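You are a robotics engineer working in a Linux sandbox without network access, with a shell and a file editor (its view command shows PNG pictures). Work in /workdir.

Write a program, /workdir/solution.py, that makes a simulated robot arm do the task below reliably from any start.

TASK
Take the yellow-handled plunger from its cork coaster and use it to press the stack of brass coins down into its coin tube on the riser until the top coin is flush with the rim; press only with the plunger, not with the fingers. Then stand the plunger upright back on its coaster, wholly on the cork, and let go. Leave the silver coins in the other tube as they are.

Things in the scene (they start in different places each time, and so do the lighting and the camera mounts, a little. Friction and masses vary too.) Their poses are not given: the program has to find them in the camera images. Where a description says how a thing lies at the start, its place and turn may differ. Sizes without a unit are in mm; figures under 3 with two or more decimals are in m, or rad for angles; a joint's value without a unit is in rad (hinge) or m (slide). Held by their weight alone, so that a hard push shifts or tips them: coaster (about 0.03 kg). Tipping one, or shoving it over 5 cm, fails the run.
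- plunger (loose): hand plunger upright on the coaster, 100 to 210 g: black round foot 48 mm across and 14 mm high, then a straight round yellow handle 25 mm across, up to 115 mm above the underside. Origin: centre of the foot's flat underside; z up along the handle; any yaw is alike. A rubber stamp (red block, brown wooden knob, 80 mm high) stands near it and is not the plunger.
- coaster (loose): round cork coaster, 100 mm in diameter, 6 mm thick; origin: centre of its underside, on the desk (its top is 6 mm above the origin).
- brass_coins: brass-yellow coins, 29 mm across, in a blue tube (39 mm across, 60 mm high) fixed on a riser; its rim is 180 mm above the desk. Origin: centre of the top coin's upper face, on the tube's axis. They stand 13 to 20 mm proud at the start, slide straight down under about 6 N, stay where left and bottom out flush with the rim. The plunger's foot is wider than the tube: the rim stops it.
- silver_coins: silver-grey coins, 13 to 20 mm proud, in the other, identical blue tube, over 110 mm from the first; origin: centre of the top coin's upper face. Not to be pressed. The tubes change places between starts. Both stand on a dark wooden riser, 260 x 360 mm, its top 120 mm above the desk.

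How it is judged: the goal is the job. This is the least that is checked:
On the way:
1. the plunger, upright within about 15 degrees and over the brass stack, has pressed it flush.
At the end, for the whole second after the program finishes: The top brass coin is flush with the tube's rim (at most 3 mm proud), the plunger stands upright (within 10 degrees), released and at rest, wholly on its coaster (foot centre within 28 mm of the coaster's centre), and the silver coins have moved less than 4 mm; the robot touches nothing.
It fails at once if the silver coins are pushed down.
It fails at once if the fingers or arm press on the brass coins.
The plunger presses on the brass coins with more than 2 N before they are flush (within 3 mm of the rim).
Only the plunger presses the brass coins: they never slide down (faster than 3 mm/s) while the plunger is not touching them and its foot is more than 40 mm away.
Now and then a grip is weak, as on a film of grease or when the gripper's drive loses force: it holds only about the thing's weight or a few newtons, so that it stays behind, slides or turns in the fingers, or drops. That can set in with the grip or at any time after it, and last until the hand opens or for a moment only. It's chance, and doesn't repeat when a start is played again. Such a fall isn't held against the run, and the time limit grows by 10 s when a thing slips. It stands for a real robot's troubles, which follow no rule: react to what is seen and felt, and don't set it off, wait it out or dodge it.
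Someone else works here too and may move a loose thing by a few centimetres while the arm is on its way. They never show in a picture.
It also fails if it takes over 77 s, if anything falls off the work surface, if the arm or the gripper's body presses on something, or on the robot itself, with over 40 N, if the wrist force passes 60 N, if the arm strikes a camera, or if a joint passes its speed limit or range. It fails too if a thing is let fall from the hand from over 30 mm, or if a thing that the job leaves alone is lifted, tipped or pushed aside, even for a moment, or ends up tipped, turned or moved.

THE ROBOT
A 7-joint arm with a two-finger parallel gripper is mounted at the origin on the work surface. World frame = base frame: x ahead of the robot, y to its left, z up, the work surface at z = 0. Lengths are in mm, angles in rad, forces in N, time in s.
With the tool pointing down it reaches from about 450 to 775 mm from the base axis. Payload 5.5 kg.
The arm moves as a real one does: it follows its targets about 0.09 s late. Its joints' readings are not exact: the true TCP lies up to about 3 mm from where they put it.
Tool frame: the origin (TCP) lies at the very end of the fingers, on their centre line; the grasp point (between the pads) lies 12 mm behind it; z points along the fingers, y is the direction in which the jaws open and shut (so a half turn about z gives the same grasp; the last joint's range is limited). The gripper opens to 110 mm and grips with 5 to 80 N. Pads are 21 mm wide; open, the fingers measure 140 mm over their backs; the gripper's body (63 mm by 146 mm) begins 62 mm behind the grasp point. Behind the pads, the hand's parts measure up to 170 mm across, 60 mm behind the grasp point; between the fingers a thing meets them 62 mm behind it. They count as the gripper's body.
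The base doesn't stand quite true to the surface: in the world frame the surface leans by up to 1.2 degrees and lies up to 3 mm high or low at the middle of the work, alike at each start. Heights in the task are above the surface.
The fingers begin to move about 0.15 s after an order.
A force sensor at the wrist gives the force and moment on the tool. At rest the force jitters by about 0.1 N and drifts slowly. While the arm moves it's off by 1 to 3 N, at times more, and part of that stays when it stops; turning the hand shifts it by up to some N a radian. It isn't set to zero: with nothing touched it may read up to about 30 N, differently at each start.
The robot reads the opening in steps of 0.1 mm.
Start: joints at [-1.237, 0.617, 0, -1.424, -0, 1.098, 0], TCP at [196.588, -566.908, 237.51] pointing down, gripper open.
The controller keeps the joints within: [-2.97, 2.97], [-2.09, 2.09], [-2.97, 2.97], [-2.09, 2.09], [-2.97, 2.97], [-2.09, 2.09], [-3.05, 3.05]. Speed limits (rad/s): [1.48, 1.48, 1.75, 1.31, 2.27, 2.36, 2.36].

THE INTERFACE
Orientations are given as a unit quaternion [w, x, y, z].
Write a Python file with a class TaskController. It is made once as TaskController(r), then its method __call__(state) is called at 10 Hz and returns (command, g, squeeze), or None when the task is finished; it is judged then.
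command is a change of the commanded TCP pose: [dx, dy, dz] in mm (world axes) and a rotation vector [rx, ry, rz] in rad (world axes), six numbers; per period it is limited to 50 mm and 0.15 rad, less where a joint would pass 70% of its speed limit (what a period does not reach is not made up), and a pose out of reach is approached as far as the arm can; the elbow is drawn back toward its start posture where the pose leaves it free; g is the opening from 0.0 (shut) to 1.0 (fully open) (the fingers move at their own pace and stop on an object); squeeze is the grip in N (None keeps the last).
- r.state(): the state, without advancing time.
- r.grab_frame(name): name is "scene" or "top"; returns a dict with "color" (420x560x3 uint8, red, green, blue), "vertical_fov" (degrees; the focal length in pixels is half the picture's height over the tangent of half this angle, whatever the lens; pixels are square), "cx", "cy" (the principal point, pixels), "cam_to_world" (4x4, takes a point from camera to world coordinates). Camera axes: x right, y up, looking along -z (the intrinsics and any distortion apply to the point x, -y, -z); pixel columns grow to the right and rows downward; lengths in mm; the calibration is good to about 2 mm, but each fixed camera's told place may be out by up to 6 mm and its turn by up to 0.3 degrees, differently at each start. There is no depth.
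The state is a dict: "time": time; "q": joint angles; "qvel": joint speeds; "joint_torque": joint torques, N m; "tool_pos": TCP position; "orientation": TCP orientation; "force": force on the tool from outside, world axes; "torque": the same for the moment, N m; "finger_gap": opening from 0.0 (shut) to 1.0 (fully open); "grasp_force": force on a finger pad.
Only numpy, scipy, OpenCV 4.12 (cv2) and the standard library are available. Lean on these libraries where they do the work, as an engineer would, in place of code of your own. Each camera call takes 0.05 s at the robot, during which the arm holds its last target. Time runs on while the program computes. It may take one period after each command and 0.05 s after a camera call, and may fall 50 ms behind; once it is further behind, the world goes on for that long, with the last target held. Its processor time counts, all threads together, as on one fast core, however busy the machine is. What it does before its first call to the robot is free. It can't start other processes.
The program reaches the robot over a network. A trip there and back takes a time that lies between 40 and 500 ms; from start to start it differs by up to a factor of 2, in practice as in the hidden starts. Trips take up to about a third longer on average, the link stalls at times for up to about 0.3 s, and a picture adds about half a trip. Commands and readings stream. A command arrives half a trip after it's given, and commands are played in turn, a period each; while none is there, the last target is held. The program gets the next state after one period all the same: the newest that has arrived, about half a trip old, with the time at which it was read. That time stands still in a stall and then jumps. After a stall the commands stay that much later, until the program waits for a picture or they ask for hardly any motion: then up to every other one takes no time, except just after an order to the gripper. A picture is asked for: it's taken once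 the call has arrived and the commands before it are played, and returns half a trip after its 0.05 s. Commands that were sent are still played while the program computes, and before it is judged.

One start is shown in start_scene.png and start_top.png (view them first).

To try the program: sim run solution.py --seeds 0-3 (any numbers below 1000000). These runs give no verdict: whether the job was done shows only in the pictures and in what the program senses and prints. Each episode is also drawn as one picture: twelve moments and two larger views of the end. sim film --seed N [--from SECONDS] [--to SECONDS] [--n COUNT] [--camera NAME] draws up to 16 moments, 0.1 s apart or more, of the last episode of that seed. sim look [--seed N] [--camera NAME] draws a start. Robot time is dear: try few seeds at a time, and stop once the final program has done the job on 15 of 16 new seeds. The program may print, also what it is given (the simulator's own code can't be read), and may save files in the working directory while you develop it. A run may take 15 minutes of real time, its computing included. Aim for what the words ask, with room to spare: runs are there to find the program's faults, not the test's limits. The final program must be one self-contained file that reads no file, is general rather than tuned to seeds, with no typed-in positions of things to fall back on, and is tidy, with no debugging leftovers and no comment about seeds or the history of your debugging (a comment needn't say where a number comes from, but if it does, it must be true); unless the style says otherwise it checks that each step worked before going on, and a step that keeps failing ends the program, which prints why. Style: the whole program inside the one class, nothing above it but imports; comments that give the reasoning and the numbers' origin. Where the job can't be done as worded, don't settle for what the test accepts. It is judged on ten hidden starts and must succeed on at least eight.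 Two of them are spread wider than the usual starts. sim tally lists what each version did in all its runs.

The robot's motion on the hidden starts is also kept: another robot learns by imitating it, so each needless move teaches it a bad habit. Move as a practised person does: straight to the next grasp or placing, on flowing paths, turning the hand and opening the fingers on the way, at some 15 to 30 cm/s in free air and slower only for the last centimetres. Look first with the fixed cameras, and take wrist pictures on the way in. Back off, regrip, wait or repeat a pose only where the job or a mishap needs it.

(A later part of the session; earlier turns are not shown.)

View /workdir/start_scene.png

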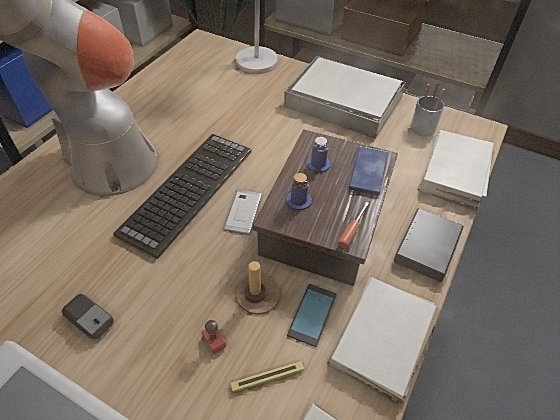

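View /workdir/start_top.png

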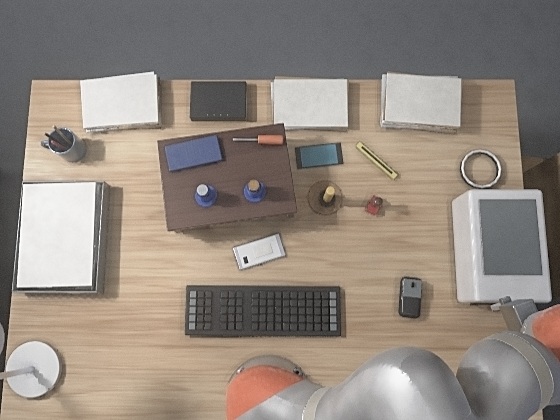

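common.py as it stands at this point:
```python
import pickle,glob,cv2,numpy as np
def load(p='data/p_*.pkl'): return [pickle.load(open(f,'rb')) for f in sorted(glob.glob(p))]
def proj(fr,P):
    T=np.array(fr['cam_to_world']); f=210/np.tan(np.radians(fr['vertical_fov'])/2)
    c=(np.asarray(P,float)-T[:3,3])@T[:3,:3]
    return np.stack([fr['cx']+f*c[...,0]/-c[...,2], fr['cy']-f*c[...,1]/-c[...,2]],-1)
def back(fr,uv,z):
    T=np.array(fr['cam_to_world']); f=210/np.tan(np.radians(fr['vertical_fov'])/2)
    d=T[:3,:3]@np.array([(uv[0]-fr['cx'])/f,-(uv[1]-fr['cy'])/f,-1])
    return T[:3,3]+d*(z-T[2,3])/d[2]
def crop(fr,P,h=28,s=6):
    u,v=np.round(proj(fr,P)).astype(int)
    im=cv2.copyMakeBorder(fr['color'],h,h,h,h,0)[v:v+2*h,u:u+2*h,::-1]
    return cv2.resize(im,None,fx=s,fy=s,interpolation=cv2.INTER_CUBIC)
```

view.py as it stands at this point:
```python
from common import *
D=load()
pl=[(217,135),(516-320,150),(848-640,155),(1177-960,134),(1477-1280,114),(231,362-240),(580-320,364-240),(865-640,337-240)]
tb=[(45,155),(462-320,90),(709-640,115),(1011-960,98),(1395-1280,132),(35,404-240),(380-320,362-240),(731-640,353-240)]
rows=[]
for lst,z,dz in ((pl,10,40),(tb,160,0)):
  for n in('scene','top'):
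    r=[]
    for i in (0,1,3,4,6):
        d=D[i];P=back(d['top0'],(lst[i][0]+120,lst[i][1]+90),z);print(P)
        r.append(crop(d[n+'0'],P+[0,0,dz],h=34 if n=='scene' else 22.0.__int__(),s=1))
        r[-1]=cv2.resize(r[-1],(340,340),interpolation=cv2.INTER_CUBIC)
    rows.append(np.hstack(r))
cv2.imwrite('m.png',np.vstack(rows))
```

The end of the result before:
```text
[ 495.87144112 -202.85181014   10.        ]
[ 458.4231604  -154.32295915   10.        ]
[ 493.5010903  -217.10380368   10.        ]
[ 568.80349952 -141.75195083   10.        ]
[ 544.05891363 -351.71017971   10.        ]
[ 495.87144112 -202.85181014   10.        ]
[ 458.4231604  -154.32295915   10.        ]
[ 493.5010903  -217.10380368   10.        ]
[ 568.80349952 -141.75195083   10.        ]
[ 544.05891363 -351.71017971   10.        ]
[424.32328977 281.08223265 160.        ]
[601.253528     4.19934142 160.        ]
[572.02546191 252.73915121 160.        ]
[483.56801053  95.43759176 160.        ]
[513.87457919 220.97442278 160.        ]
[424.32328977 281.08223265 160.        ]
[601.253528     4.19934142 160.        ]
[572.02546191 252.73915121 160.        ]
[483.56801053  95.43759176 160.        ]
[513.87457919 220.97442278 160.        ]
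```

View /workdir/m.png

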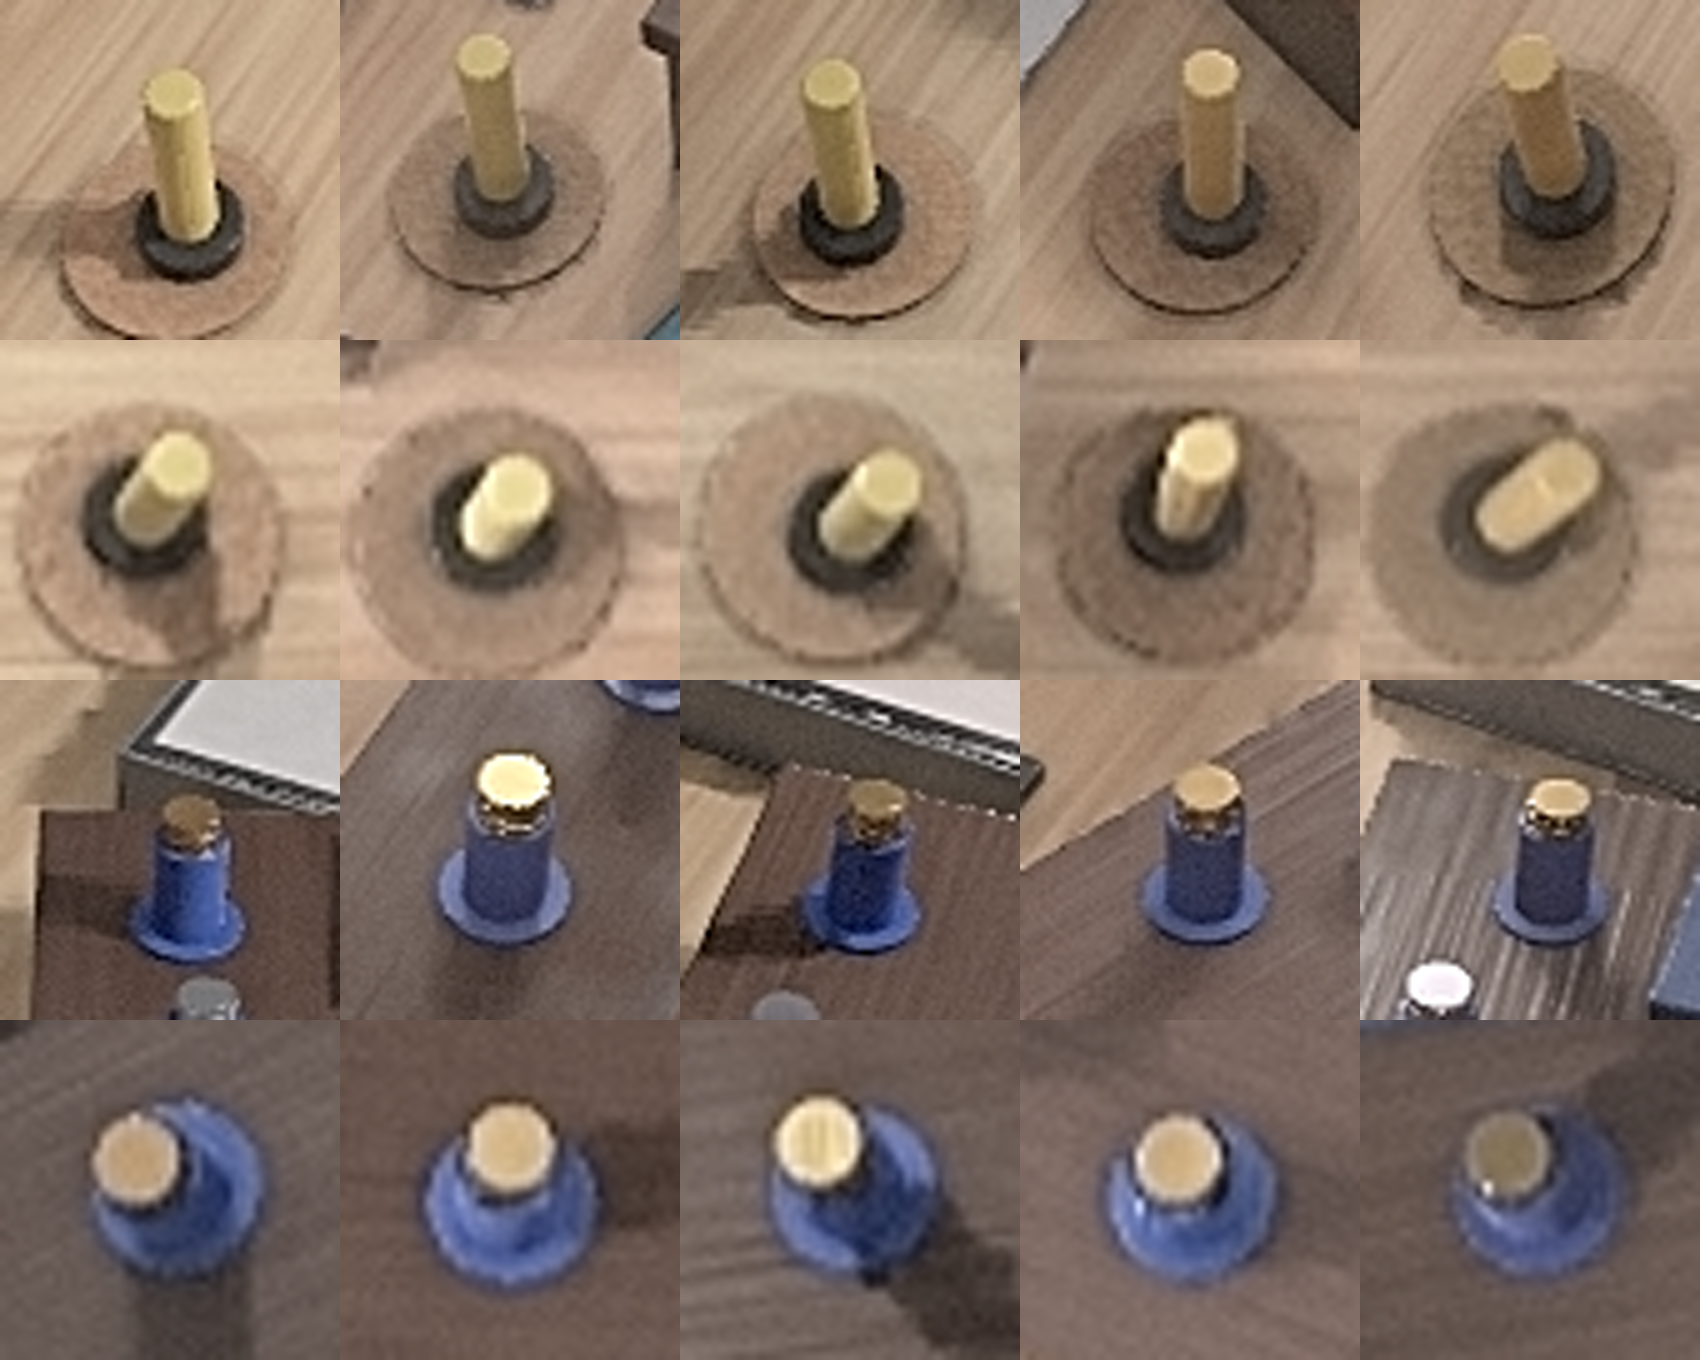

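```bash
cd /workdir; cat > view.py <<'E'
from common import *
D=load()
rows=[]
for i in (1,4,6,7,8,17):
    r=[]
    for n,(y0,y1,x0,x1) in (('scene',(90,390,140,420)),('top',(40,340,120,440))):
        L=np.log(cv2.GaussianBlur(D[i][n+'0']['color'].astype(np.float32),(0,0),.7)+12)[y0:y1,x0:x1]
        Y=(L[...,1]-L[...,2])-1.2*(L[...,0]-L[...,1]); Y-=np.median(Y)
        B=L[...,2]-L[...,:2].mean(-1)
        r+=[np.clip(100+Y*400,0,255),np.clip(100+B*250,0,255)]
    rows.append(np.hstack(r))
cv2.imwrite('m.png',np.vstack(rows).astype(np.uint8))
E
python3 view.py
```

View /workdir/m.png

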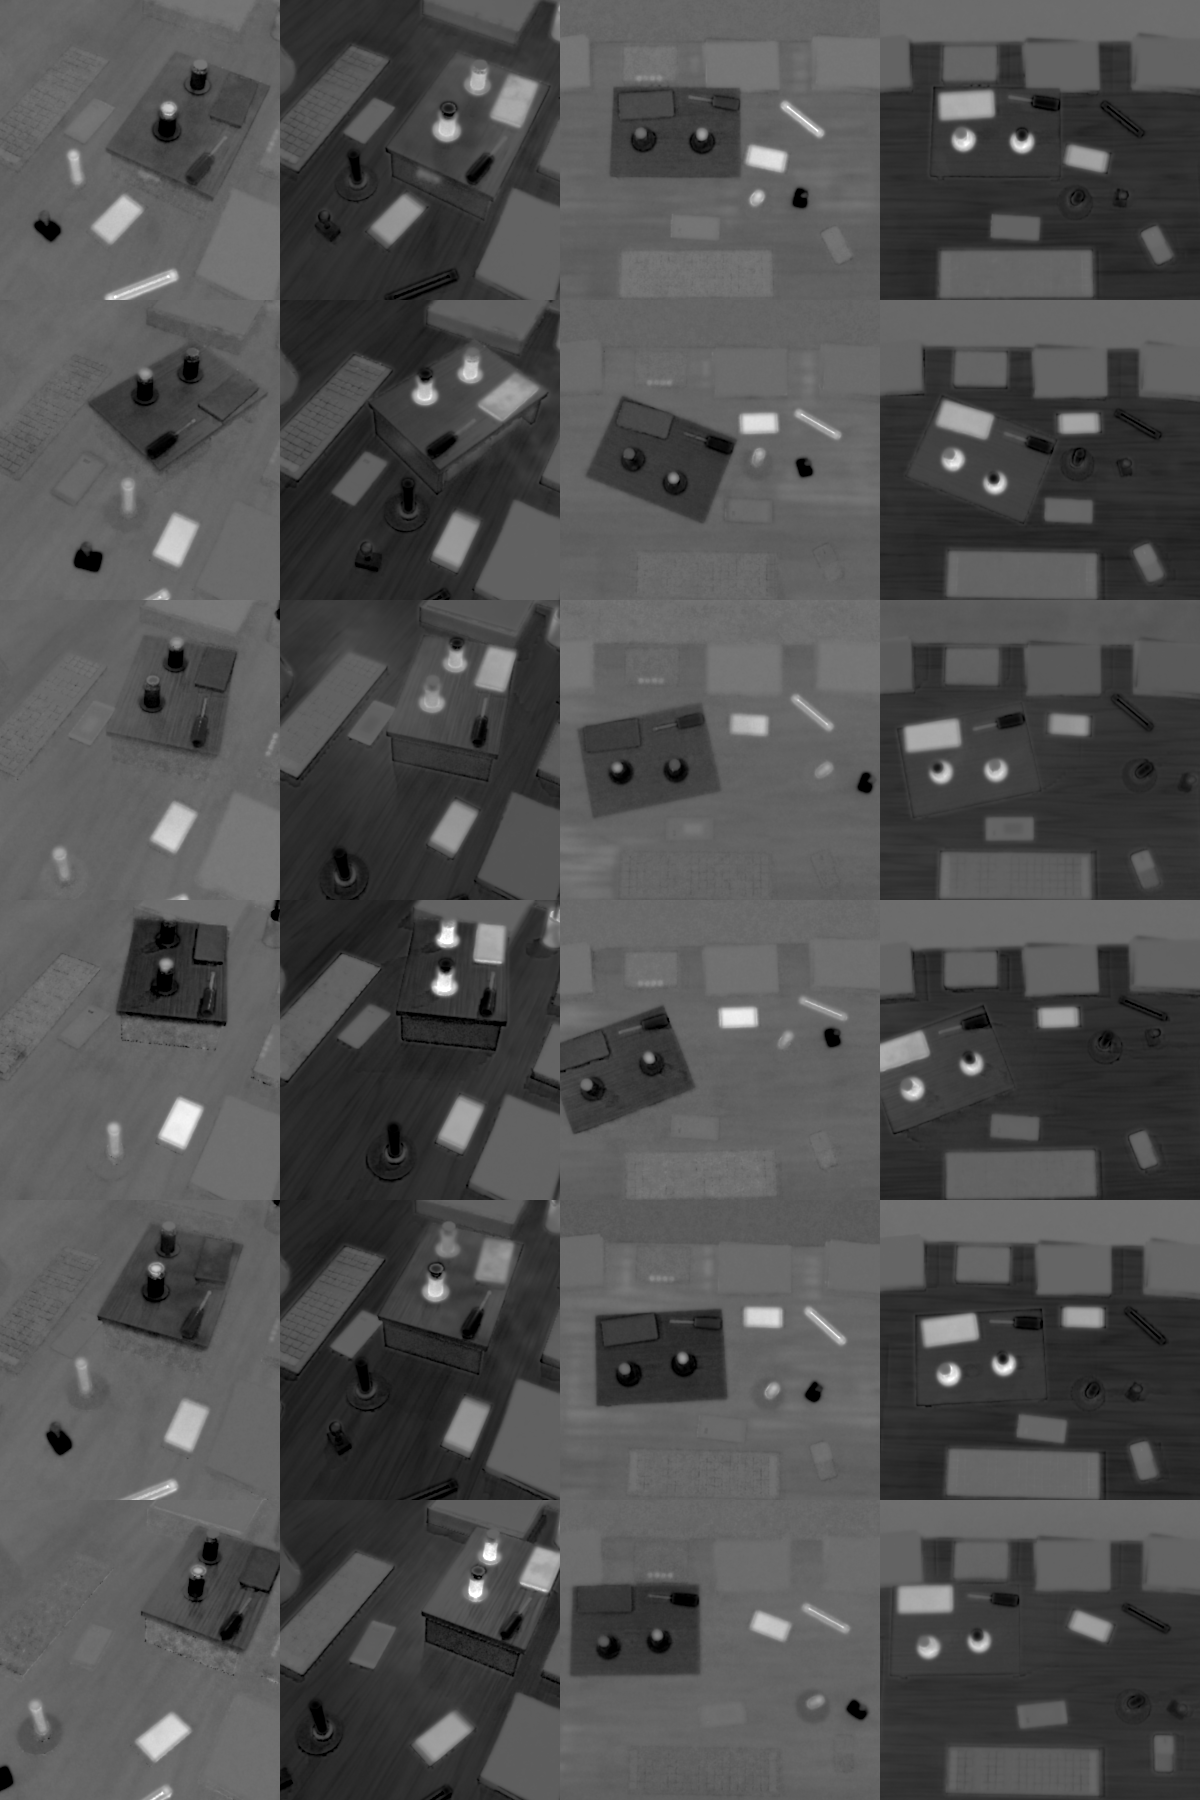

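```bash
cd /workdir; cat > perc.py <<'E'
import cv2, numpy as np
from scipy import ndimage
from scipy.optimize import least_squares
from scipy.spatial.transform import Rotation
UP=np.array([0,0,1.])
class View:
    def __init__(self, frame):
        pose=np.array(frame['cam_to_world'],float)
        self.rot=pose[:3,:3]*[1,-1,-1]; self.eye=pose[:3,3]
        rgb=frame['color']
        self.focal=rgb.shape[0]/2/np.tan(np.radians(frame['vertical_fov'])/2)
        self.centre=np.array([frame['cx'],frame['cy']])
        self.log=np.log(cv2.GaussianBlur(rgb.astype(np.float32),(0,0),.7)+12)
        r,g,b=cv2.split(self.log)
        y=(g-b)-1.2*np.abs(r-g)
        self.yellow=np.clip(y-np.median(y[120:340:4,140:420:4]),0,None)
        self.blue=b-(r+g)/2
        self.dark=-(r+g+b)/3
    def project(self,p):
        c=(p-self.eye)@self.rot
        return self.centre+self.focal*c[...,:2]/c[...,2:]
    def ray(self,uv):
        d=self.rot@np.append((uv-self.centre)/self.focal,1); return d/np.linalg.norm(d)
    def at_height(self,uv,z):
        d=self.ray(uv); return self.eye+d*(z-self.eye[2])/d[2]
    def hull(self,base,axis,radius,lo,hi):
        u=np.cross(axis,[.6,.48,.64]); u/=np.linalg.norm(u); v=np.cross(axis,u)
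        a=np.linspace(0,2*np.pi,32,endpoint=False)[:,None]
        ring=base+radius*(np.cos(a)*u+np.sin(a)*v)
        return cv2.convexHull(self.project(np.vstack([ring+lo*axis,ring+hi*axis])).astype(np.float32))[:,0]
    def outline(self,base,axis,radius,lo,hi,behind=None,n=48):
        h=self.hull(base,axis,radius,lo,hi); h=np.vstack([h,h[:1]])
        s=np.r_[0,np.cumsum(np.linalg.norm(np.diff(h,axis=0),axis=1))]
        t=np.linspace(0,s[-1],n,endpoint=False)
        p=np.c_[np.interp(t,s,h[:,0]),np.interp(t,s,h[:,1])]
        d=np.roll(p,-1,0)-np.roll(p,1,0)
        nrm=np.c_[d[:,1],-d[:,0]]/np.linalg.norm(d,axis=1)[:,None]
        if behind is not None:
            keep=[cv2.pointPolygonTest(behind,tuple(q),True)<-1.5 for q in p]
            p,nrm=p[keep],nrm[keep]
        return p,nrm
    @staticmethod
    def sample(img,uv):
        uv=uv.astype(np.float32)
        return cv2.remap(img,uv,None,cv2.INTER_LINEAR,borderMode=cv2.BORDER_REPLICATE)
    def step(self,img,outline,shifts,w=1.3):
        p,n=outline; q=shifts[:,None]+p
        return self.sample(img,q-w*n)-self.sample(img,q+w*n)
    @staticmethod
    def best(score,reach):
        c=np.zeros(2)
        for r,s in ((reach,1.),(1,.2)):
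            g=np.arange(-r,r+s/2,s); sh=c+np.stack(np.meshgrid(g,g),-1).reshape(-1,2)
            v=score(sh); c=sh[v.argmax()]
        return c,v.max()
    def fit_plunger(self,foot,axis,reach):
        handle=self.outline(foot,axis,12.5,14,115)
        rim=self.outline(foot,axis,24,0,14,self.hull(foot,axis,12.5,14,115))
        def score(sh):
            a=np.tanh(self.step(self.yellow,handle,sh)/.2).mean(1)
            b=np.tanh(self.step(self.dark,rim,sh)/.7).mean(1)
            self.parts=(a,b)
            return a+b
        sh,v=self.best(score,reach)
        score(sh[None])
        return sh,v,self.parts[0][0],self.parts[1][0]
    def fit_tube(self,rim,reach):
        body=self.hull(rim,UP,19.5,-60,20)
        flange=self.outline(rim,UP,31,-60,-57,body)
        wall=self.outline(rim,UP,19.5,-60,0,self.hull(rim,UP,31,-60,-57))
        keep=[cv2.pointPolygonTest(self.hull(rim,UP,14.5,0,20),tuple(q),True)<-1.5 for q in wall[0]]
        o=(np.vstack([flange[0],wall[0][keep]]),np.vstack([flange[1],wall[1][keep]]))
        return self.best(lambda sh:np.tanh(self.step(self.blue,o,sh)/.5).mean(1),reach)
    def fit_disc(self,c,radius,reach,behind=None,scale=.15,lo=0):
        o=self.outline(c,UP,radius,lo,0,behind,n=64)
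        return self.best(lambda sh:np.tanh(np.linalg.norm(self.step(self.log,o,sh,1.),axis=-1)/scale).mean(1),reach)
    def blobs(self,mask,lo,hi):
        n,lab,st,c=cv2.connectedComponentsWithStats(mask.astype(np.uint8))
        return [c[i] for i in range(1,n) if lo<=st[i,4]<=hi]
def cross(views,uvs):
    A=[np.eye(3)-np.outer(*[v.ray(uv)]*2) for v,uv in zip(views,uvs)]
    p=np.linalg.solve(sum(A),sum(a@v.eye for a,v in zip(A,views)))
    return p,2*np.linalg.norm(A[0]@(p-views[0].eye))
E
cat > t1.py <<'E'
from common import load
from perc import *
import time
np.set_printoptions(precision=1,suppress=True,linewidth=200)
D=load(); tiles=[]; res=[]
for i,d in enumerate(D):
    t0=time.time()
    S,T=V=[View(d[n+'0']) for n in('scene','top')]
    c=[]
    for uv in S.blobs(S.yellow>.12,40,900):
        p=S.at_height(uv,70)-[0,0,64]
        if not 300<np.hypot(*p[:2])<900: continue
        a=S.fit_plunger(p,UP,6); b=T.fit_plunger(p,UP,7)
        c.append((a[1]+b[1],p,a,b))
    c.sort(key=lambda x:-x[0]); _,p,a,b=c[0]
    ps=S.at_height(S.project(p)+a[0],6); pt=T.at_height(T.project(p)+b[0],6)
    print(i,'PL',ps,ps-pt,'%.2f %.2f | %.2f %.2f'%(*a[2:],*b[2:]),['%.2f'%x[0] for x in c[1:3]])
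    co=[]
    for v,q in((S,ps),(T,pt)):
        sh,sc=v.fit_disc(q,50,8,v.hull(q,UP,14,0,115)); co.append(v.at_height(v.project(q)+sh,6)); print('   coaster',co[-1]-q,'%.2f'%sc,end='')
    print()
    c=[]
    for uv in T.blobs(T.blue>.15,60,700):
        q=T.at_height(uv,125)+[0,0,55]
        if not 300<np.hypot(*q[:2])<900: continue
        b=T.fit_tube(q,6); a=S.fit_tube(q,8); c.append((a[1]+b[1],q,a,b))
    c.sort(key=lambda x:-x[0]); tb=[]
    for _,q,a,b in c[:2]:
        qs=S.at_height(S.project(q-[0,0,50])+a[0],130)+[0,0,50]; qt=T.at_height(T.project(q-[0,0,50])+b[0],130)+[0,0,50]
        col=[v.sample(v.blue,v.project(x+[0,0,16])[None,None])[0,0] for v,x in((S,qs),(T,qt))]
        print('   tube',qs,qs-qt,'%.2f %.2f'%(a[1],b[1]),'blue %.2f %.2f'%tuple(col),['%.2f'%x[0] for x in c[2:4]]); tb.append((qs,qt))
        res.append(np.r_[qs,qs-qt])
    res.append(np.r_[ps,ps-pt])
    row=[]
    for k,(v,n) in enumerate(zip(V,('scene','top'))):
        im=cv2.resize(d[n+'0']['color'][...,::-1],None,fx=4,fy=4,interpolation=cv2.INTER_CUBIC)
        def dr(h): cv2.polylines(im,[np.round((h+.5)*4-.5).astype(np.int32)],True,(0,255,0),1)
        q=(ps,pt)[k]; dr(v.hull(q,UP,12.5,14,115)); dr(v.hull(q,UP,24,0,14)); dr(v.hull(co[k],UP,50,0,0))
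        for x in tb: dr(v.hull(x[k],UP,31,-60,-57)); dr(v.hull(x[k],UP,19.5,-60,0)); dr(v.hull(x[k],UP,14.5,16,16))
        for x in (q+[0,0,40],tb[0][k]-[0,0,20]):
            row.append(cv2.getRectSubPix(im,(220,240),tuple(v.project(x)*4)))
    tiles.append(np.hstack(row))
res=np.array(res); 
for r in (res[res[:,2]>100],res[res[:,2]<100]): print(r.mean(0),r.std(0),r.min(0),r.max(0))
cv2.imwrite('m.png',np.vstack([np.hstack(tiles[i:i+2]) for i in range(0,12,2)]))
E
python3 t1.py
```

View /workdir/m.png

```text
0 PL [ 503.6 -204.8    6. ] [ 4.8 -8.   0. ] 0.40 0.73 | 0.34 0.70 []
   coaster [-1.3 -6.3  0. ] 0.74   coaster [-3.1 -2.3  0. ] 0.82
   tube [509. 147. 180.] [  8.2 -11.   -0. ] 0.61 0.49 blue 0.01 0.03 ['0.22']
   tube [440.8 272.  180. ] [ 10.4 -14.1   0. ] 0.60 0.47 blue -0.39 -0.34 ['0.22']
1 PL [ 444.7 -146.9    6. ] [-13.8   6.4   0. ] 0.42 0.54 | 0.36 0.58 ['0.89']
   coaster [-6.3  1.   0. ] 0.86   coaster [-5.9  0.7  0. ] 0.82
   tube [596.4   9.9 180. ] [-9.8  4.6  0. ] 0.39 0.54 blue -0.28 -0.34 ['0.20']
   tube [603.6 170.  180. ] [-8.1  4.7  0. ] 0.30 0.54 blue 0.00 0.03 ['0.20']
2 PL [ 426.9 -172.7    6. ] [-15.1   9.4   0. ] 0.18 0.29 | 0.10 0.20 ['0.33']
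   coaster [ 10.9 -14.8   0. ] 0.90   coaster [  5.6 -12.6   0. ] 0.79
   tube [543.4  50.9 180. ] [-10.2   4.7   0. ] 0.54 0.53 blue 0.00 0.03 ['0.22']
   tube [528.1 213.1 180. ] [-8.9  2.5  0. ] 0.48 0.51 blue -0.34 -0.34 ['0.22']
3 PL [ 489.1 -219.6    6. ] [-1.9  1.3  0. ] 0.40 0.79 | 0.29 0.68 ['0.33']
   coaster [1.1 9.1 0. ] 0.74   coaster [4.3 2.8 0. ] 0.78
   tube [600.8  98.9 180. ] [ 0.1 -1.2  0. ] 0.59 0.52 blue 0.02 0.05 ['0.22']
   tube [580.9 254.5 180. ] [ 0.3 -2.9  0. ] 0.59 0.50 blue -0.39 -0.33 ['0.22']
4 PL [ 574.9 -133.7    6. ] [-3.1  5.6  0. ] 0.26 0.53 | 0.25 0.59 ['0.76', '0.37']
   coaster [-3.6  0.9  0. ] 0.75   coaster [-8.6 -4.8  0. ] 0.80
   tube [486.3 104.6 180. ] [-2.7  6.3  0. ] 0.43 0.49 blue -0.37 -0.35 ['0.23']
   tube [551.5 223.8 180. ] [-2.1  6.5 -0. ] 0.40 0.50 blue 0.02 0.04 ['0.23']
5 PL [ 676.5 -352.     6. ] [-22.4 -13.5   0. ] 0.07 0.07 | 0.06 0.10 []
   coaster [-23.7   5.    0. ] 0.44   coaster [ 28.8 -10.3   0. ] 0.54
   tube [406.6 181.8 180. ] [-0.2  0.5 -0. ] 0.53 0.50 blue -0.01 0.03 ['0.21']
   tube [380.1 316.3 180. ] [ 0.7 -3.2 -0. ] 0.51 0.48 blue -0.35 -0.34 ['0.21']
6 PL [ 534.6 -329.4    6. ] [-11.7  19.3  -0. ] 0.16 0.15 | 0.21 0.47 []
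   coaster [  3.5 -10.6   0. ] 0.83   coaster [-6.1 -1.   0. ] 0.79
   tube [523.4 229.9 180. ] [2.5 5.2 0. ] 0.32 0.46 blue -0.34 -0.31 ['0.20']
   tube [529.8  81.6 180. ] [0.6 7.6 0. ] 0.29 0.47 blue 0.01 0.03 ['0.20']
7 PL [ 617.6 -230.9    6. ] [-14.8   6.8   0. ] 0.31 0.73 | 0.24 0.70 ['0.60', '0.42']
   coaster [ -7.1 -15.6   0. ] 0.76   coaster [-3.9 -4.1  0. ] 0.71
   tube [478.6 318.9 180. ] [-10.2   4.    0. ] 0.57 0.47 blue 0.01 0.02 ['0.22']
   tube [544.3 156.9 180. ] [-12.3   4.7   0. ] 0.53 0.49 blue -0.38 -0.35 ['0.22']
8 PL [ 465.3 -152.7    6. ] [-16.   16.6   0. ] 0.21 0.16 | 0.32 0.47 ['0.86', '0.42']
   coaster [ 9.5 -6.7  0. ] 0.80   coaster [-1.3  2.4  0. ] 0.76
   tube [536.1  85.4 180. ] [-1.7  5.6  0. ] 0.38 0.56 blue -0.22 -0.34 ['0.21']
   tube [503.8 235.1 180. ] [-0.6  5.8  0. ] 0.24 0.56 blue -0.00 0.02 ['0.21']
9 PL [ 444.5 -293.3    6. ] [2.9 4.2 0. ] 0.36 0.61 | 0.25 0.63 ['0.93', '0.25']
   coaster [6.4 3.7 0. ] 0.78   coaster [ 7.4 11.9  0. ] 0.74
   tube [492.8 140.5 180. ] [ 7.8 -3.6  0. ] 0.31 0.51 blue -0.28 -0.34 ['0.20']
   tube [529.6 291.7 180. ] [ 9.7 -8.  -0. ] 0.27 0.52 blue 0.00 0.04 ['0.20']
10 PL [ 553. -308.    6.] [1.1 7.5 0. ] 0.39 0.65 | 0.27 0.69 ['0.87']
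   coaster [-3.  -1.5  0. ] 0.70   coaster [2.9 6.1 0. ] 0.63
   tube [548.7 145.3 180. ] [3.5 5.8 0. ] 0.24 0.45 blue -0.24 -0.34 ['0.20']
   tube [583.1 281.8 180. ] [4.  5.7 0. ] 0.22 0.46 blue 0.00 0.05 ['0.20']
11 PL [ 522.3 -301.     6. ] [-2.   1.8  0. ] 0.29 0.69 | 0.22 0.63 ['0.41']
   coaster [2.8 1.1 0. ] 0.86   coaster [-0.  -0.6  0. ] 0.95
   tube [381.1 279.4 180. ] [ 4.2 -7.   0. ] 0.59 0.51 blue -0.01 0.01 ['0.21']
   tube [425.4 140.6 180. ] [ 3.3 -4.5  0. ] 0.56 0.51 blue -0.39 -0.34 ['0.21']
12 PL [ 624.2 -179.7    6. ] [ 0.1 -3.9  0. ] 0.34 0.77 | 0.35 0.77 ['0.34', '0.18']
   coaster [14.6 -8.1  0. ] 0.80   coaster [ 4.4 -3.1  0. ] 0.74
   tube [531.7 294.1 180. ] [  6.4 -12.4   0. ] 0.64 0.49 blue 0.00 0.01 ['0.21']
   tube [555.3 170.5 180. ] [ 5.8 -9.5  0. ] 0.51 0.47 blue -0.40 -0.34 ['0.21']
13 PL [ 572.6 -143.8    6. ] [-10.6   0.7   0. ] 0.27 0.76 | 0.23 0.57 ['0.27']
   coaster [1.8 6.9 0. ] 0.77   coaster [4.9 0.5 0. ] 0.76
   tube [559. 129. 180.] [-8.4 -3.5  0. ] 0.56 0.47 blue 0.00 0.02 ['0.22']
   tube [520.4 271.9 180. ] [-6.1 -5.2  0. ] 0.57 0.43 blue -0.34 -0.25 ['0.22']
14 PL [ 676.6 -349.     6. ] [ 2.5 22.4  0. ] 0.06 0.06 | 0.04 0.12 []
   coaster [-22.1   4.1   0. ] 0.36   coaster [ 23.8 -18.8   0. ] 0.53
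   tube [523.4 202.6 180. ] [-0.2  2.5  0. ] 0.46 0.48 blue 0.00 0.04 ['0.20']
   tube [515.9 353.  180. ] [1.1 2.2 0. ] 0.41 0.44 blue -0.29 -0.26 ['0.20']
15 PL [ 497.5 -193.7    6. ] [ 4.2 12.6  0. ] 0.30 0.69 | 0.28 0.59 []
   coaster [ 4.3  1.6 -0. ] 0.83   coaster [10.3  2.5  0. ] 0.68
   tube [624.5 224.6 180. ] [6.7 7.9 0. ] 0.62 0.50 blue -0.02 0.01 ['0.22']
   tube [595.7  79.7 180. ] [5.2 9.2 0. ] 0.59 0.53 blue -0.41 -0.32 ['0.22']
16 PL [ 553.1 -158.1    6. ] [-1.8 -0.6  0. ] 0.36 0.75 | 0.33 0.49 ['0.81']
   coaster [-6.4 -1.6 -0. ] 0.77   coaster [-3.  -1.8  0. ] 0.78
   tube [519.1 238.2 180. ] [ 3.8 -4.6  0. ] 0.65 0.46 blue 0.01 0.01 ['0.23']
   tube [473.4 106.7 180. ] [ 2.8 -2.5  0. ] 0.61 0.47 blue -0.39 -0.33 ['0.23']
17 PL [ 443.1 -290.2    6. ] [ 6.2 -2.7  0. ] 0.31 0.75 | 0.26 0.58 ['0.30']
   coaster [ -7.5 -13.3   0. ] 0.75   coaster [-11.8  -0.4   0. ] 0.63
   tube [579.5 285.8 180. ] [ 9.9 -9.3 -0. ] 0.37 0.46 blue -0.00 0.03 ['0.21']
   tube [599.3 151.  180. ] [ 8.9 -5.5  0. ] 0.26 0.48 blue -0.19 -0.33 ['0.21']
18 PL [ 593.7 -183.9    6. ] [0.8 0.3 0. ] 0.28 0.61 | 0.25 0.64 []
   coaster [-3.8  8.3  0. ] 0.81   coaster [-3.2  6.   0. ] 0.82
   tube [496.9 122.4 180. ] [ 5.7 -1.9 -0. ] 0.58 0.56 blue -0.00 0.04 ['0.22']
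   tube [564.9 258.7 180. ] [ 7.4 -3.3 -0. ] 0.53 0.53 blue -0.35 -0.33 ['0.22']
19 PL [ 423.2 -210.     6. ] [-14.2  -0.    0. ] 0.32 0.78 | 0.25 0.57 ['1.05', '0.31']
   coaster [-6.9  0.9 -0. ] 0.80   coaster [-3.6  3.   0. ] 0.71
   tube [601.4 141.4 180. ] [-8.1 -3.8  0. ] 0.40 0.46 blue -0.31 -0.33 ['0.21']
   tube [587.5 301.  180. ] [-7.6 -4.7  0. ] 0.40 0.41 blue 0.00 0.01 ['0.21']
[528.8 194.  180.    0.5  -0.6  -0. ] [59.9 83.8  0.   6.5  6.2  0. ] [380.1   9.9 180.  -12.3 -14.1  -0. ] [624.5 353.  180.   10.4   9.2   0. ]
[ 531.8 -227.7    6.    -5.2    4.3    0. ] [77.5 71.7  0.   8.4  8.6  0. ] [ 423.2 -352.     6.   -22.4  -13.5   -0. ] [ 676.6 -133.7    6.     6.2   22.4    0. ]
```

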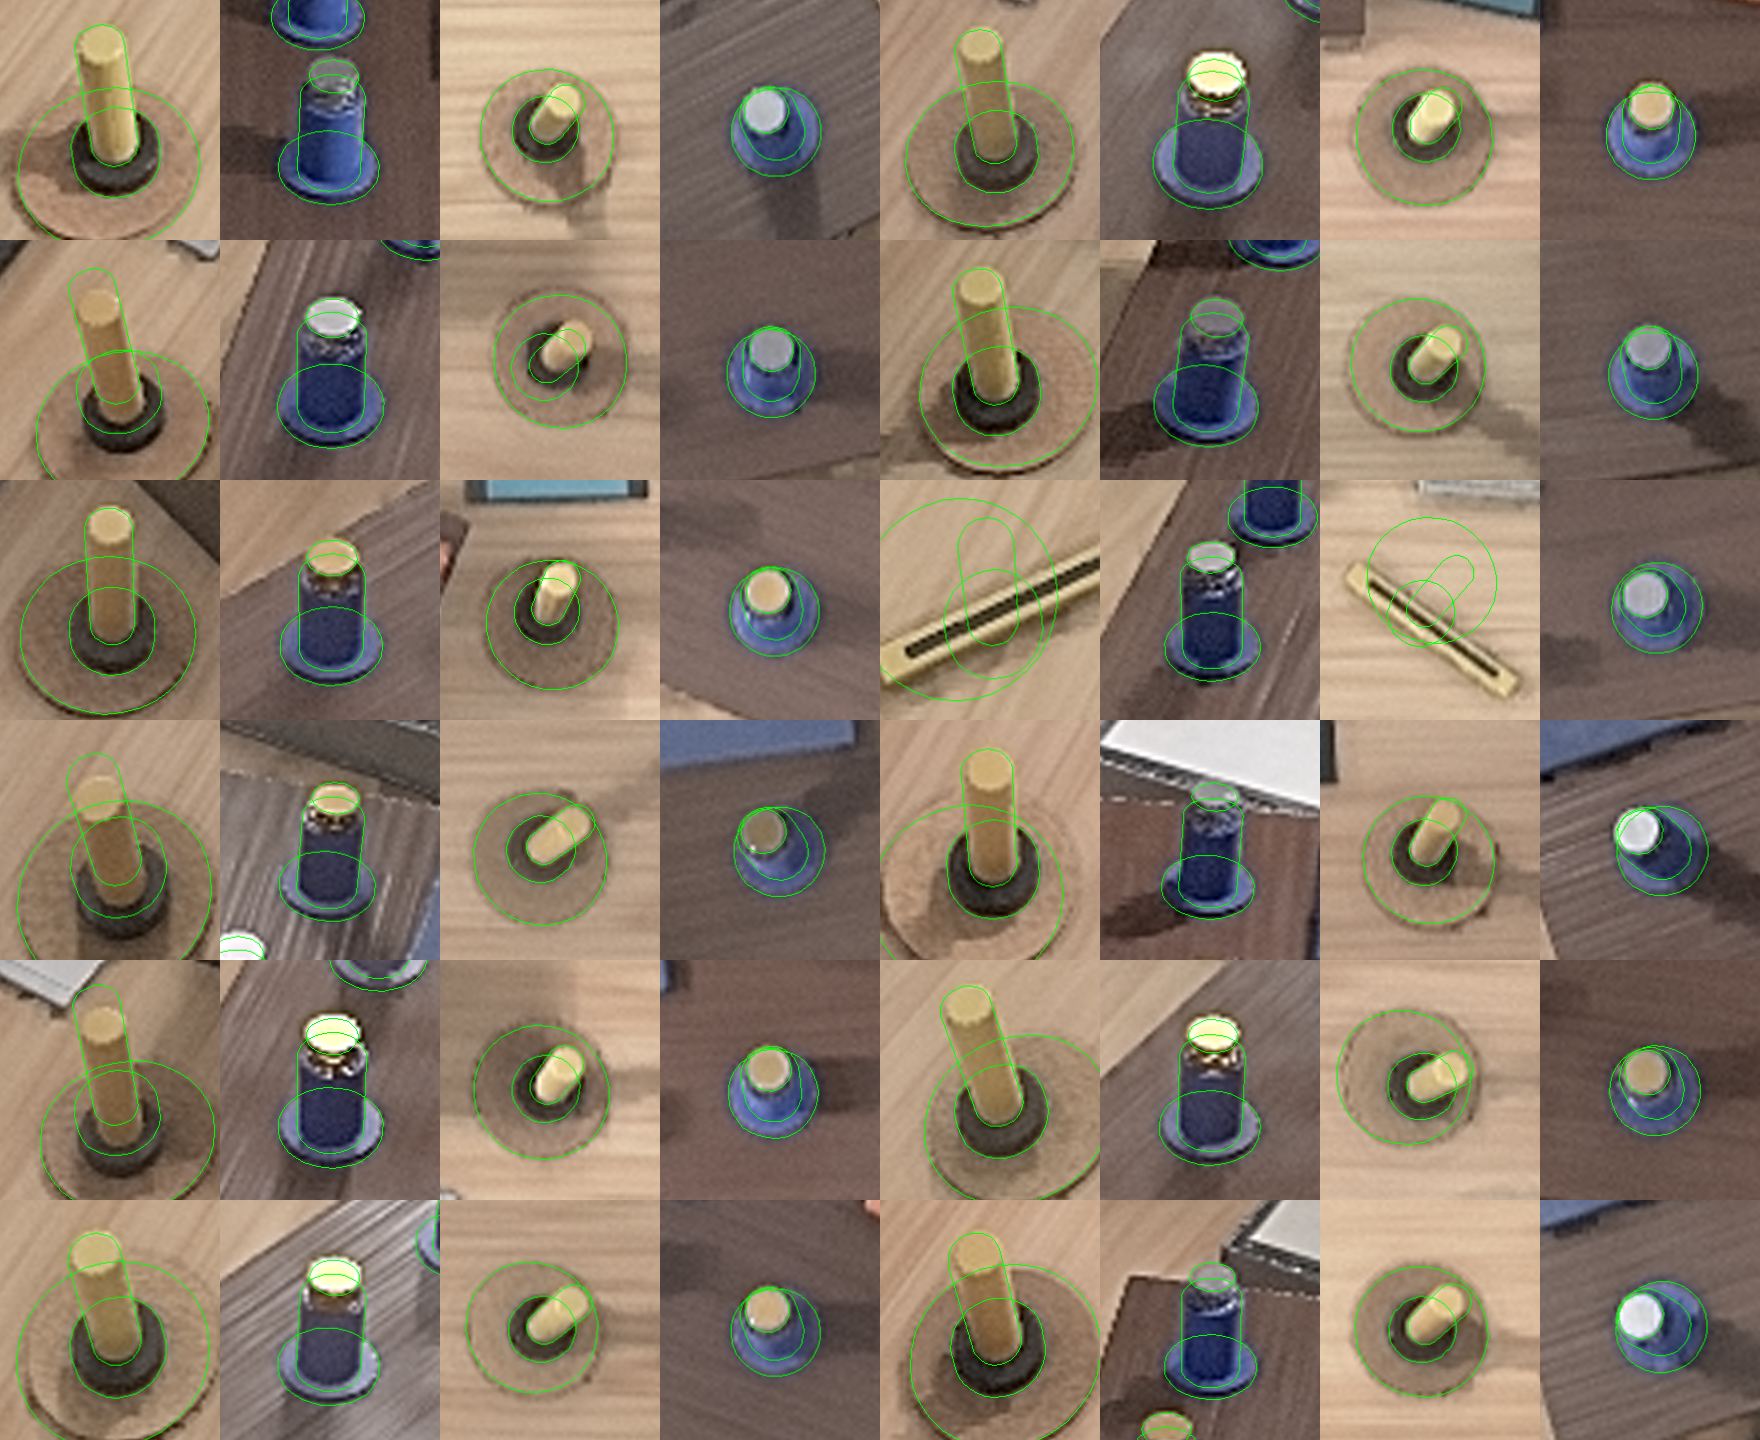

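```bash
cd /workdir; python3 - <<'E'
s=open('perc.py').read()
s=s.replace("""        y=(g-b)-1.2*np.abs(r-g)
        self.yellow=np.clip(y-np.median(y[120:340:4,140:420:4]),0,None)
""","""        y=(g-b)-.8*np.abs(r-g)
        self.yellow=np.clip(y-np.median(y[120:340:4,140:420:4]),0,None)
""")
s=s.replace("def cross(","""    def peaks(self,img,size,n):
        band=cv2.GaussianBlur(img,(0,0),size)-cv2.GaussianBlur(img,(0,0),2*size)
        v,u=np.nonzero((band==cv2.dilate(band,np.ones((21,21))))&(band>.01))
        return np.c_[u,v][np.argsort(-band[v,u])[:n]].astype(float)
def cross(""")
open('perc.py','w').write(s)
s=open('t1.py').read()
s=s.replace("S.blobs(S.yellow>.12,40,900)","S.peaks(S.yellow,3,25)").replace("a=S.fit_plunger(p,UP,6); b=T.fit_plunger(p,UP,7)","a=S.fit_plunger(p,UP,16); p=S.at_height(S.project(p)+a[0],6); a=S.fit_plunger(p,UP,1); b=T.fit_plunger(p,UP,8)")
s=s.replace("v.hull(q,UP,14,0,115))","v.hull(q,UP,14,0,115),lo=-4)")
open('t1.py','w').write(s)
E
python3 t1.py | grep -v tube
```

```text
0 PL [ 503.6 -204.9    6. ] [ 5.  -7.2  0. ] 0.36 0.73 | 0.30 0.69 ['2.08', '0.83']
   coaster [-9.2 -2.  -0. ] 0.74   coaster [-2.5 -1.7  0. ] 0.82
1 PL [ 444.7 -147.1    6. ] [-13.8   6.9   0. ] 0.42 0.54 | 0.32 0.57 ['1.85', '0.86']
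   coaster [-4.6  3.8  0. ] 0.84   coaster [-5.9  1.3  0. ] 0.84
2 PL [ 437.2 -183.9    6. ] [-13.    6.9   0. ] 0.29 0.77 | 0.17 0.64 ['1.87', '0.81']
   coaster [ 0.3 -2.2  0. ] 0.89   coaster [-2.3 -4.2  0. ] 0.80
3 PL [ 489.  -219.4    6. ] [-1.5  2.3  0. ] 0.38 0.78 | 0.26 0.66 ['2.08', '0.82']
   coaster [0.2 9.7 0. ] 0.76   coaster [6.1 4.5 0. ] 0.79
4 PL [ 574.5 -134.1    6. ] [-3.4  4.7  0. ] 0.28 0.52 | 0.18 0.58 ['1.55', '0.95']
   coaster [-3.1  1.8  0. ] 0.76   coaster [-9.2 -4.2  0. ] 0.81
5 PL [ 528.3 -228.3    6. ] [-4.7  8.9  0. ] 0.29 0.69 | 0.19 0.56 ['1.73', '0.85']
   coaster [-6.2 -2.8  0. ] 0.95   coaster [-7.3 -1.2  0. ] 0.94
6 PL [ 543.8 -339.4    6. ] [-3.  10.4  0. ] 0.30 0.54 | 0.16 0.47 ['1.46', '0.73']
   coaster [-8.  1. -0.] 0.83   coaster [-6.7 -0.4  0. ] 0.82
7 PL [ 617.6 -230.8    6. ] [-14.1   7.1   0. ] 0.33 0.73 | 0.18 0.70 ['1.94', '1.09']
   coaster [ -9.1 -12.1   0. ] 0.75   coaster [-2.6 -4.1  0. ] 0.71
8 PL [ 475.2 -165.2    6. ] [-6.5  9.9  0. ] 0.31 0.53 | 0.21 0.55 ['1.60', '0.77']
   coaster [3.6 5.7 0. ] 0.78   coaster [3.9 9.5 0. ] 0.79
9 PL [ 444.6 -293.9    6. ] [4.4 3.8 0. ] 0.37 0.60 | 0.22 0.61 ['1.80', '0.91']
   coaster [ 4.5  5.4 -0. ] 0.76   coaster [ 9.2 11.3  0. ] 0.74
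10 PL [ 552.6 -308.1    6. ] [ 1.2  8.1 -0. ] 0.40 0.65 | 0.20 0.68 ['1.92', '0.85']
   coaster [-3.7  6.8  0. ] 0.73   coaster [3.5 6.7 0. ] 0.64
11 PL [ 522.3 -301.     6. ] [-1.6  2.1  0. ] 0.33 0.68 | 0.19 0.62 ['1.82', '0.99']
   coaster [ 4.  -2.2  0. ] 0.90   coaster [ 1.2 -1.3  0. ] 0.96
12 PL [ 623.6 -179.8    6. ] [-0.6 -3.6  0. ] 0.34 0.77 | 0.29 0.77 ['2.17', '0.77']
   coaster [ 6.6 -1.8  0. ] 0.78   coaster [ 4.4 -3.1  0. ] 0.76
13 PL [ 572.6 -144.1    6. ] [-10.5   0.9   0. ] 0.28 0.76 | 0.19 0.57 ['1.80', '0.82']
   coaster [1.  8.3 0. ] 0.77   coaster [5.6 1.1 0. ] 0.77
14 PL [ 484.2 -214.5    6. ] [-4.7  5.6  0. ] 0.26 0.53 | 0.18 0.66 ['1.63', '0.53']
   coaster [-5.8 11.9  0. ] 0.69   coaster [0.4 6.6 0. ] 0.71
15 PL [ 497.3 -193.7    6. ] [ 3.6 13.7  0. ] 0.31 0.69 | 0.22 0.59 ['1.81', '0.88']
   coaster [3.3 3.3 0. ] 0.82   coaster [10.4  3.1  0. ] 0.68
16 PL [ 553.  -158.5    6. ] [-2. -0. -0.] 0.33 0.74 | 0.28 0.49 ['1.84', '0.79']
   coaster [-6.2 -1.   0. ] 0.78   coaster [-2.4 -1.2  0. ] 0.78
17 PL [ 443.4 -290.3    6. ] [ 6. -2.  0.] 0.36 0.74 | 0.20 0.58 ['1.89', '0.94']
   coaster [-11.   -2.8   0. ] 0.75   coaster [-12.4   0.2   0. ] 0.63
18 PL [ 593.2 -184.2    6. ] [1. 1. 0.] 0.28 0.60 | 0.21 0.64 ['1.73', '0.65']
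   coaster [-3.   8.8  0. ] 0.82   coaster [-2.  6.  0.] 0.82
19 PL [ 423.1 -210.4    6. ] [-13.2  -0.1   0. ] 0.37 0.77 | 0.24 0.55 ['1.93', '1.04']
   coaster [ 0.3 -0.4  0. ] 0.80   coaster [-2.4  3.   0. ] 0.73
[528.8 194.  180.    0.5  -0.6  -0. ] [59.9 83.8  0.   6.5  6.2  0. ] [380.1   9.9 180.  -12.3 -14.1  -0. ] [624.5 353.  180.   10.4   9.2   0. ]
[ 516.2 -216.6    6.    -3.6    4.    -0. ] [60.2 58.9  0.   6.3  5.1  0. ] [ 423.1 -339.4    6.   -14.1   -7.2   -0. ] [ 623.6 -134.1    6.     6.    13.7    0. ]
```

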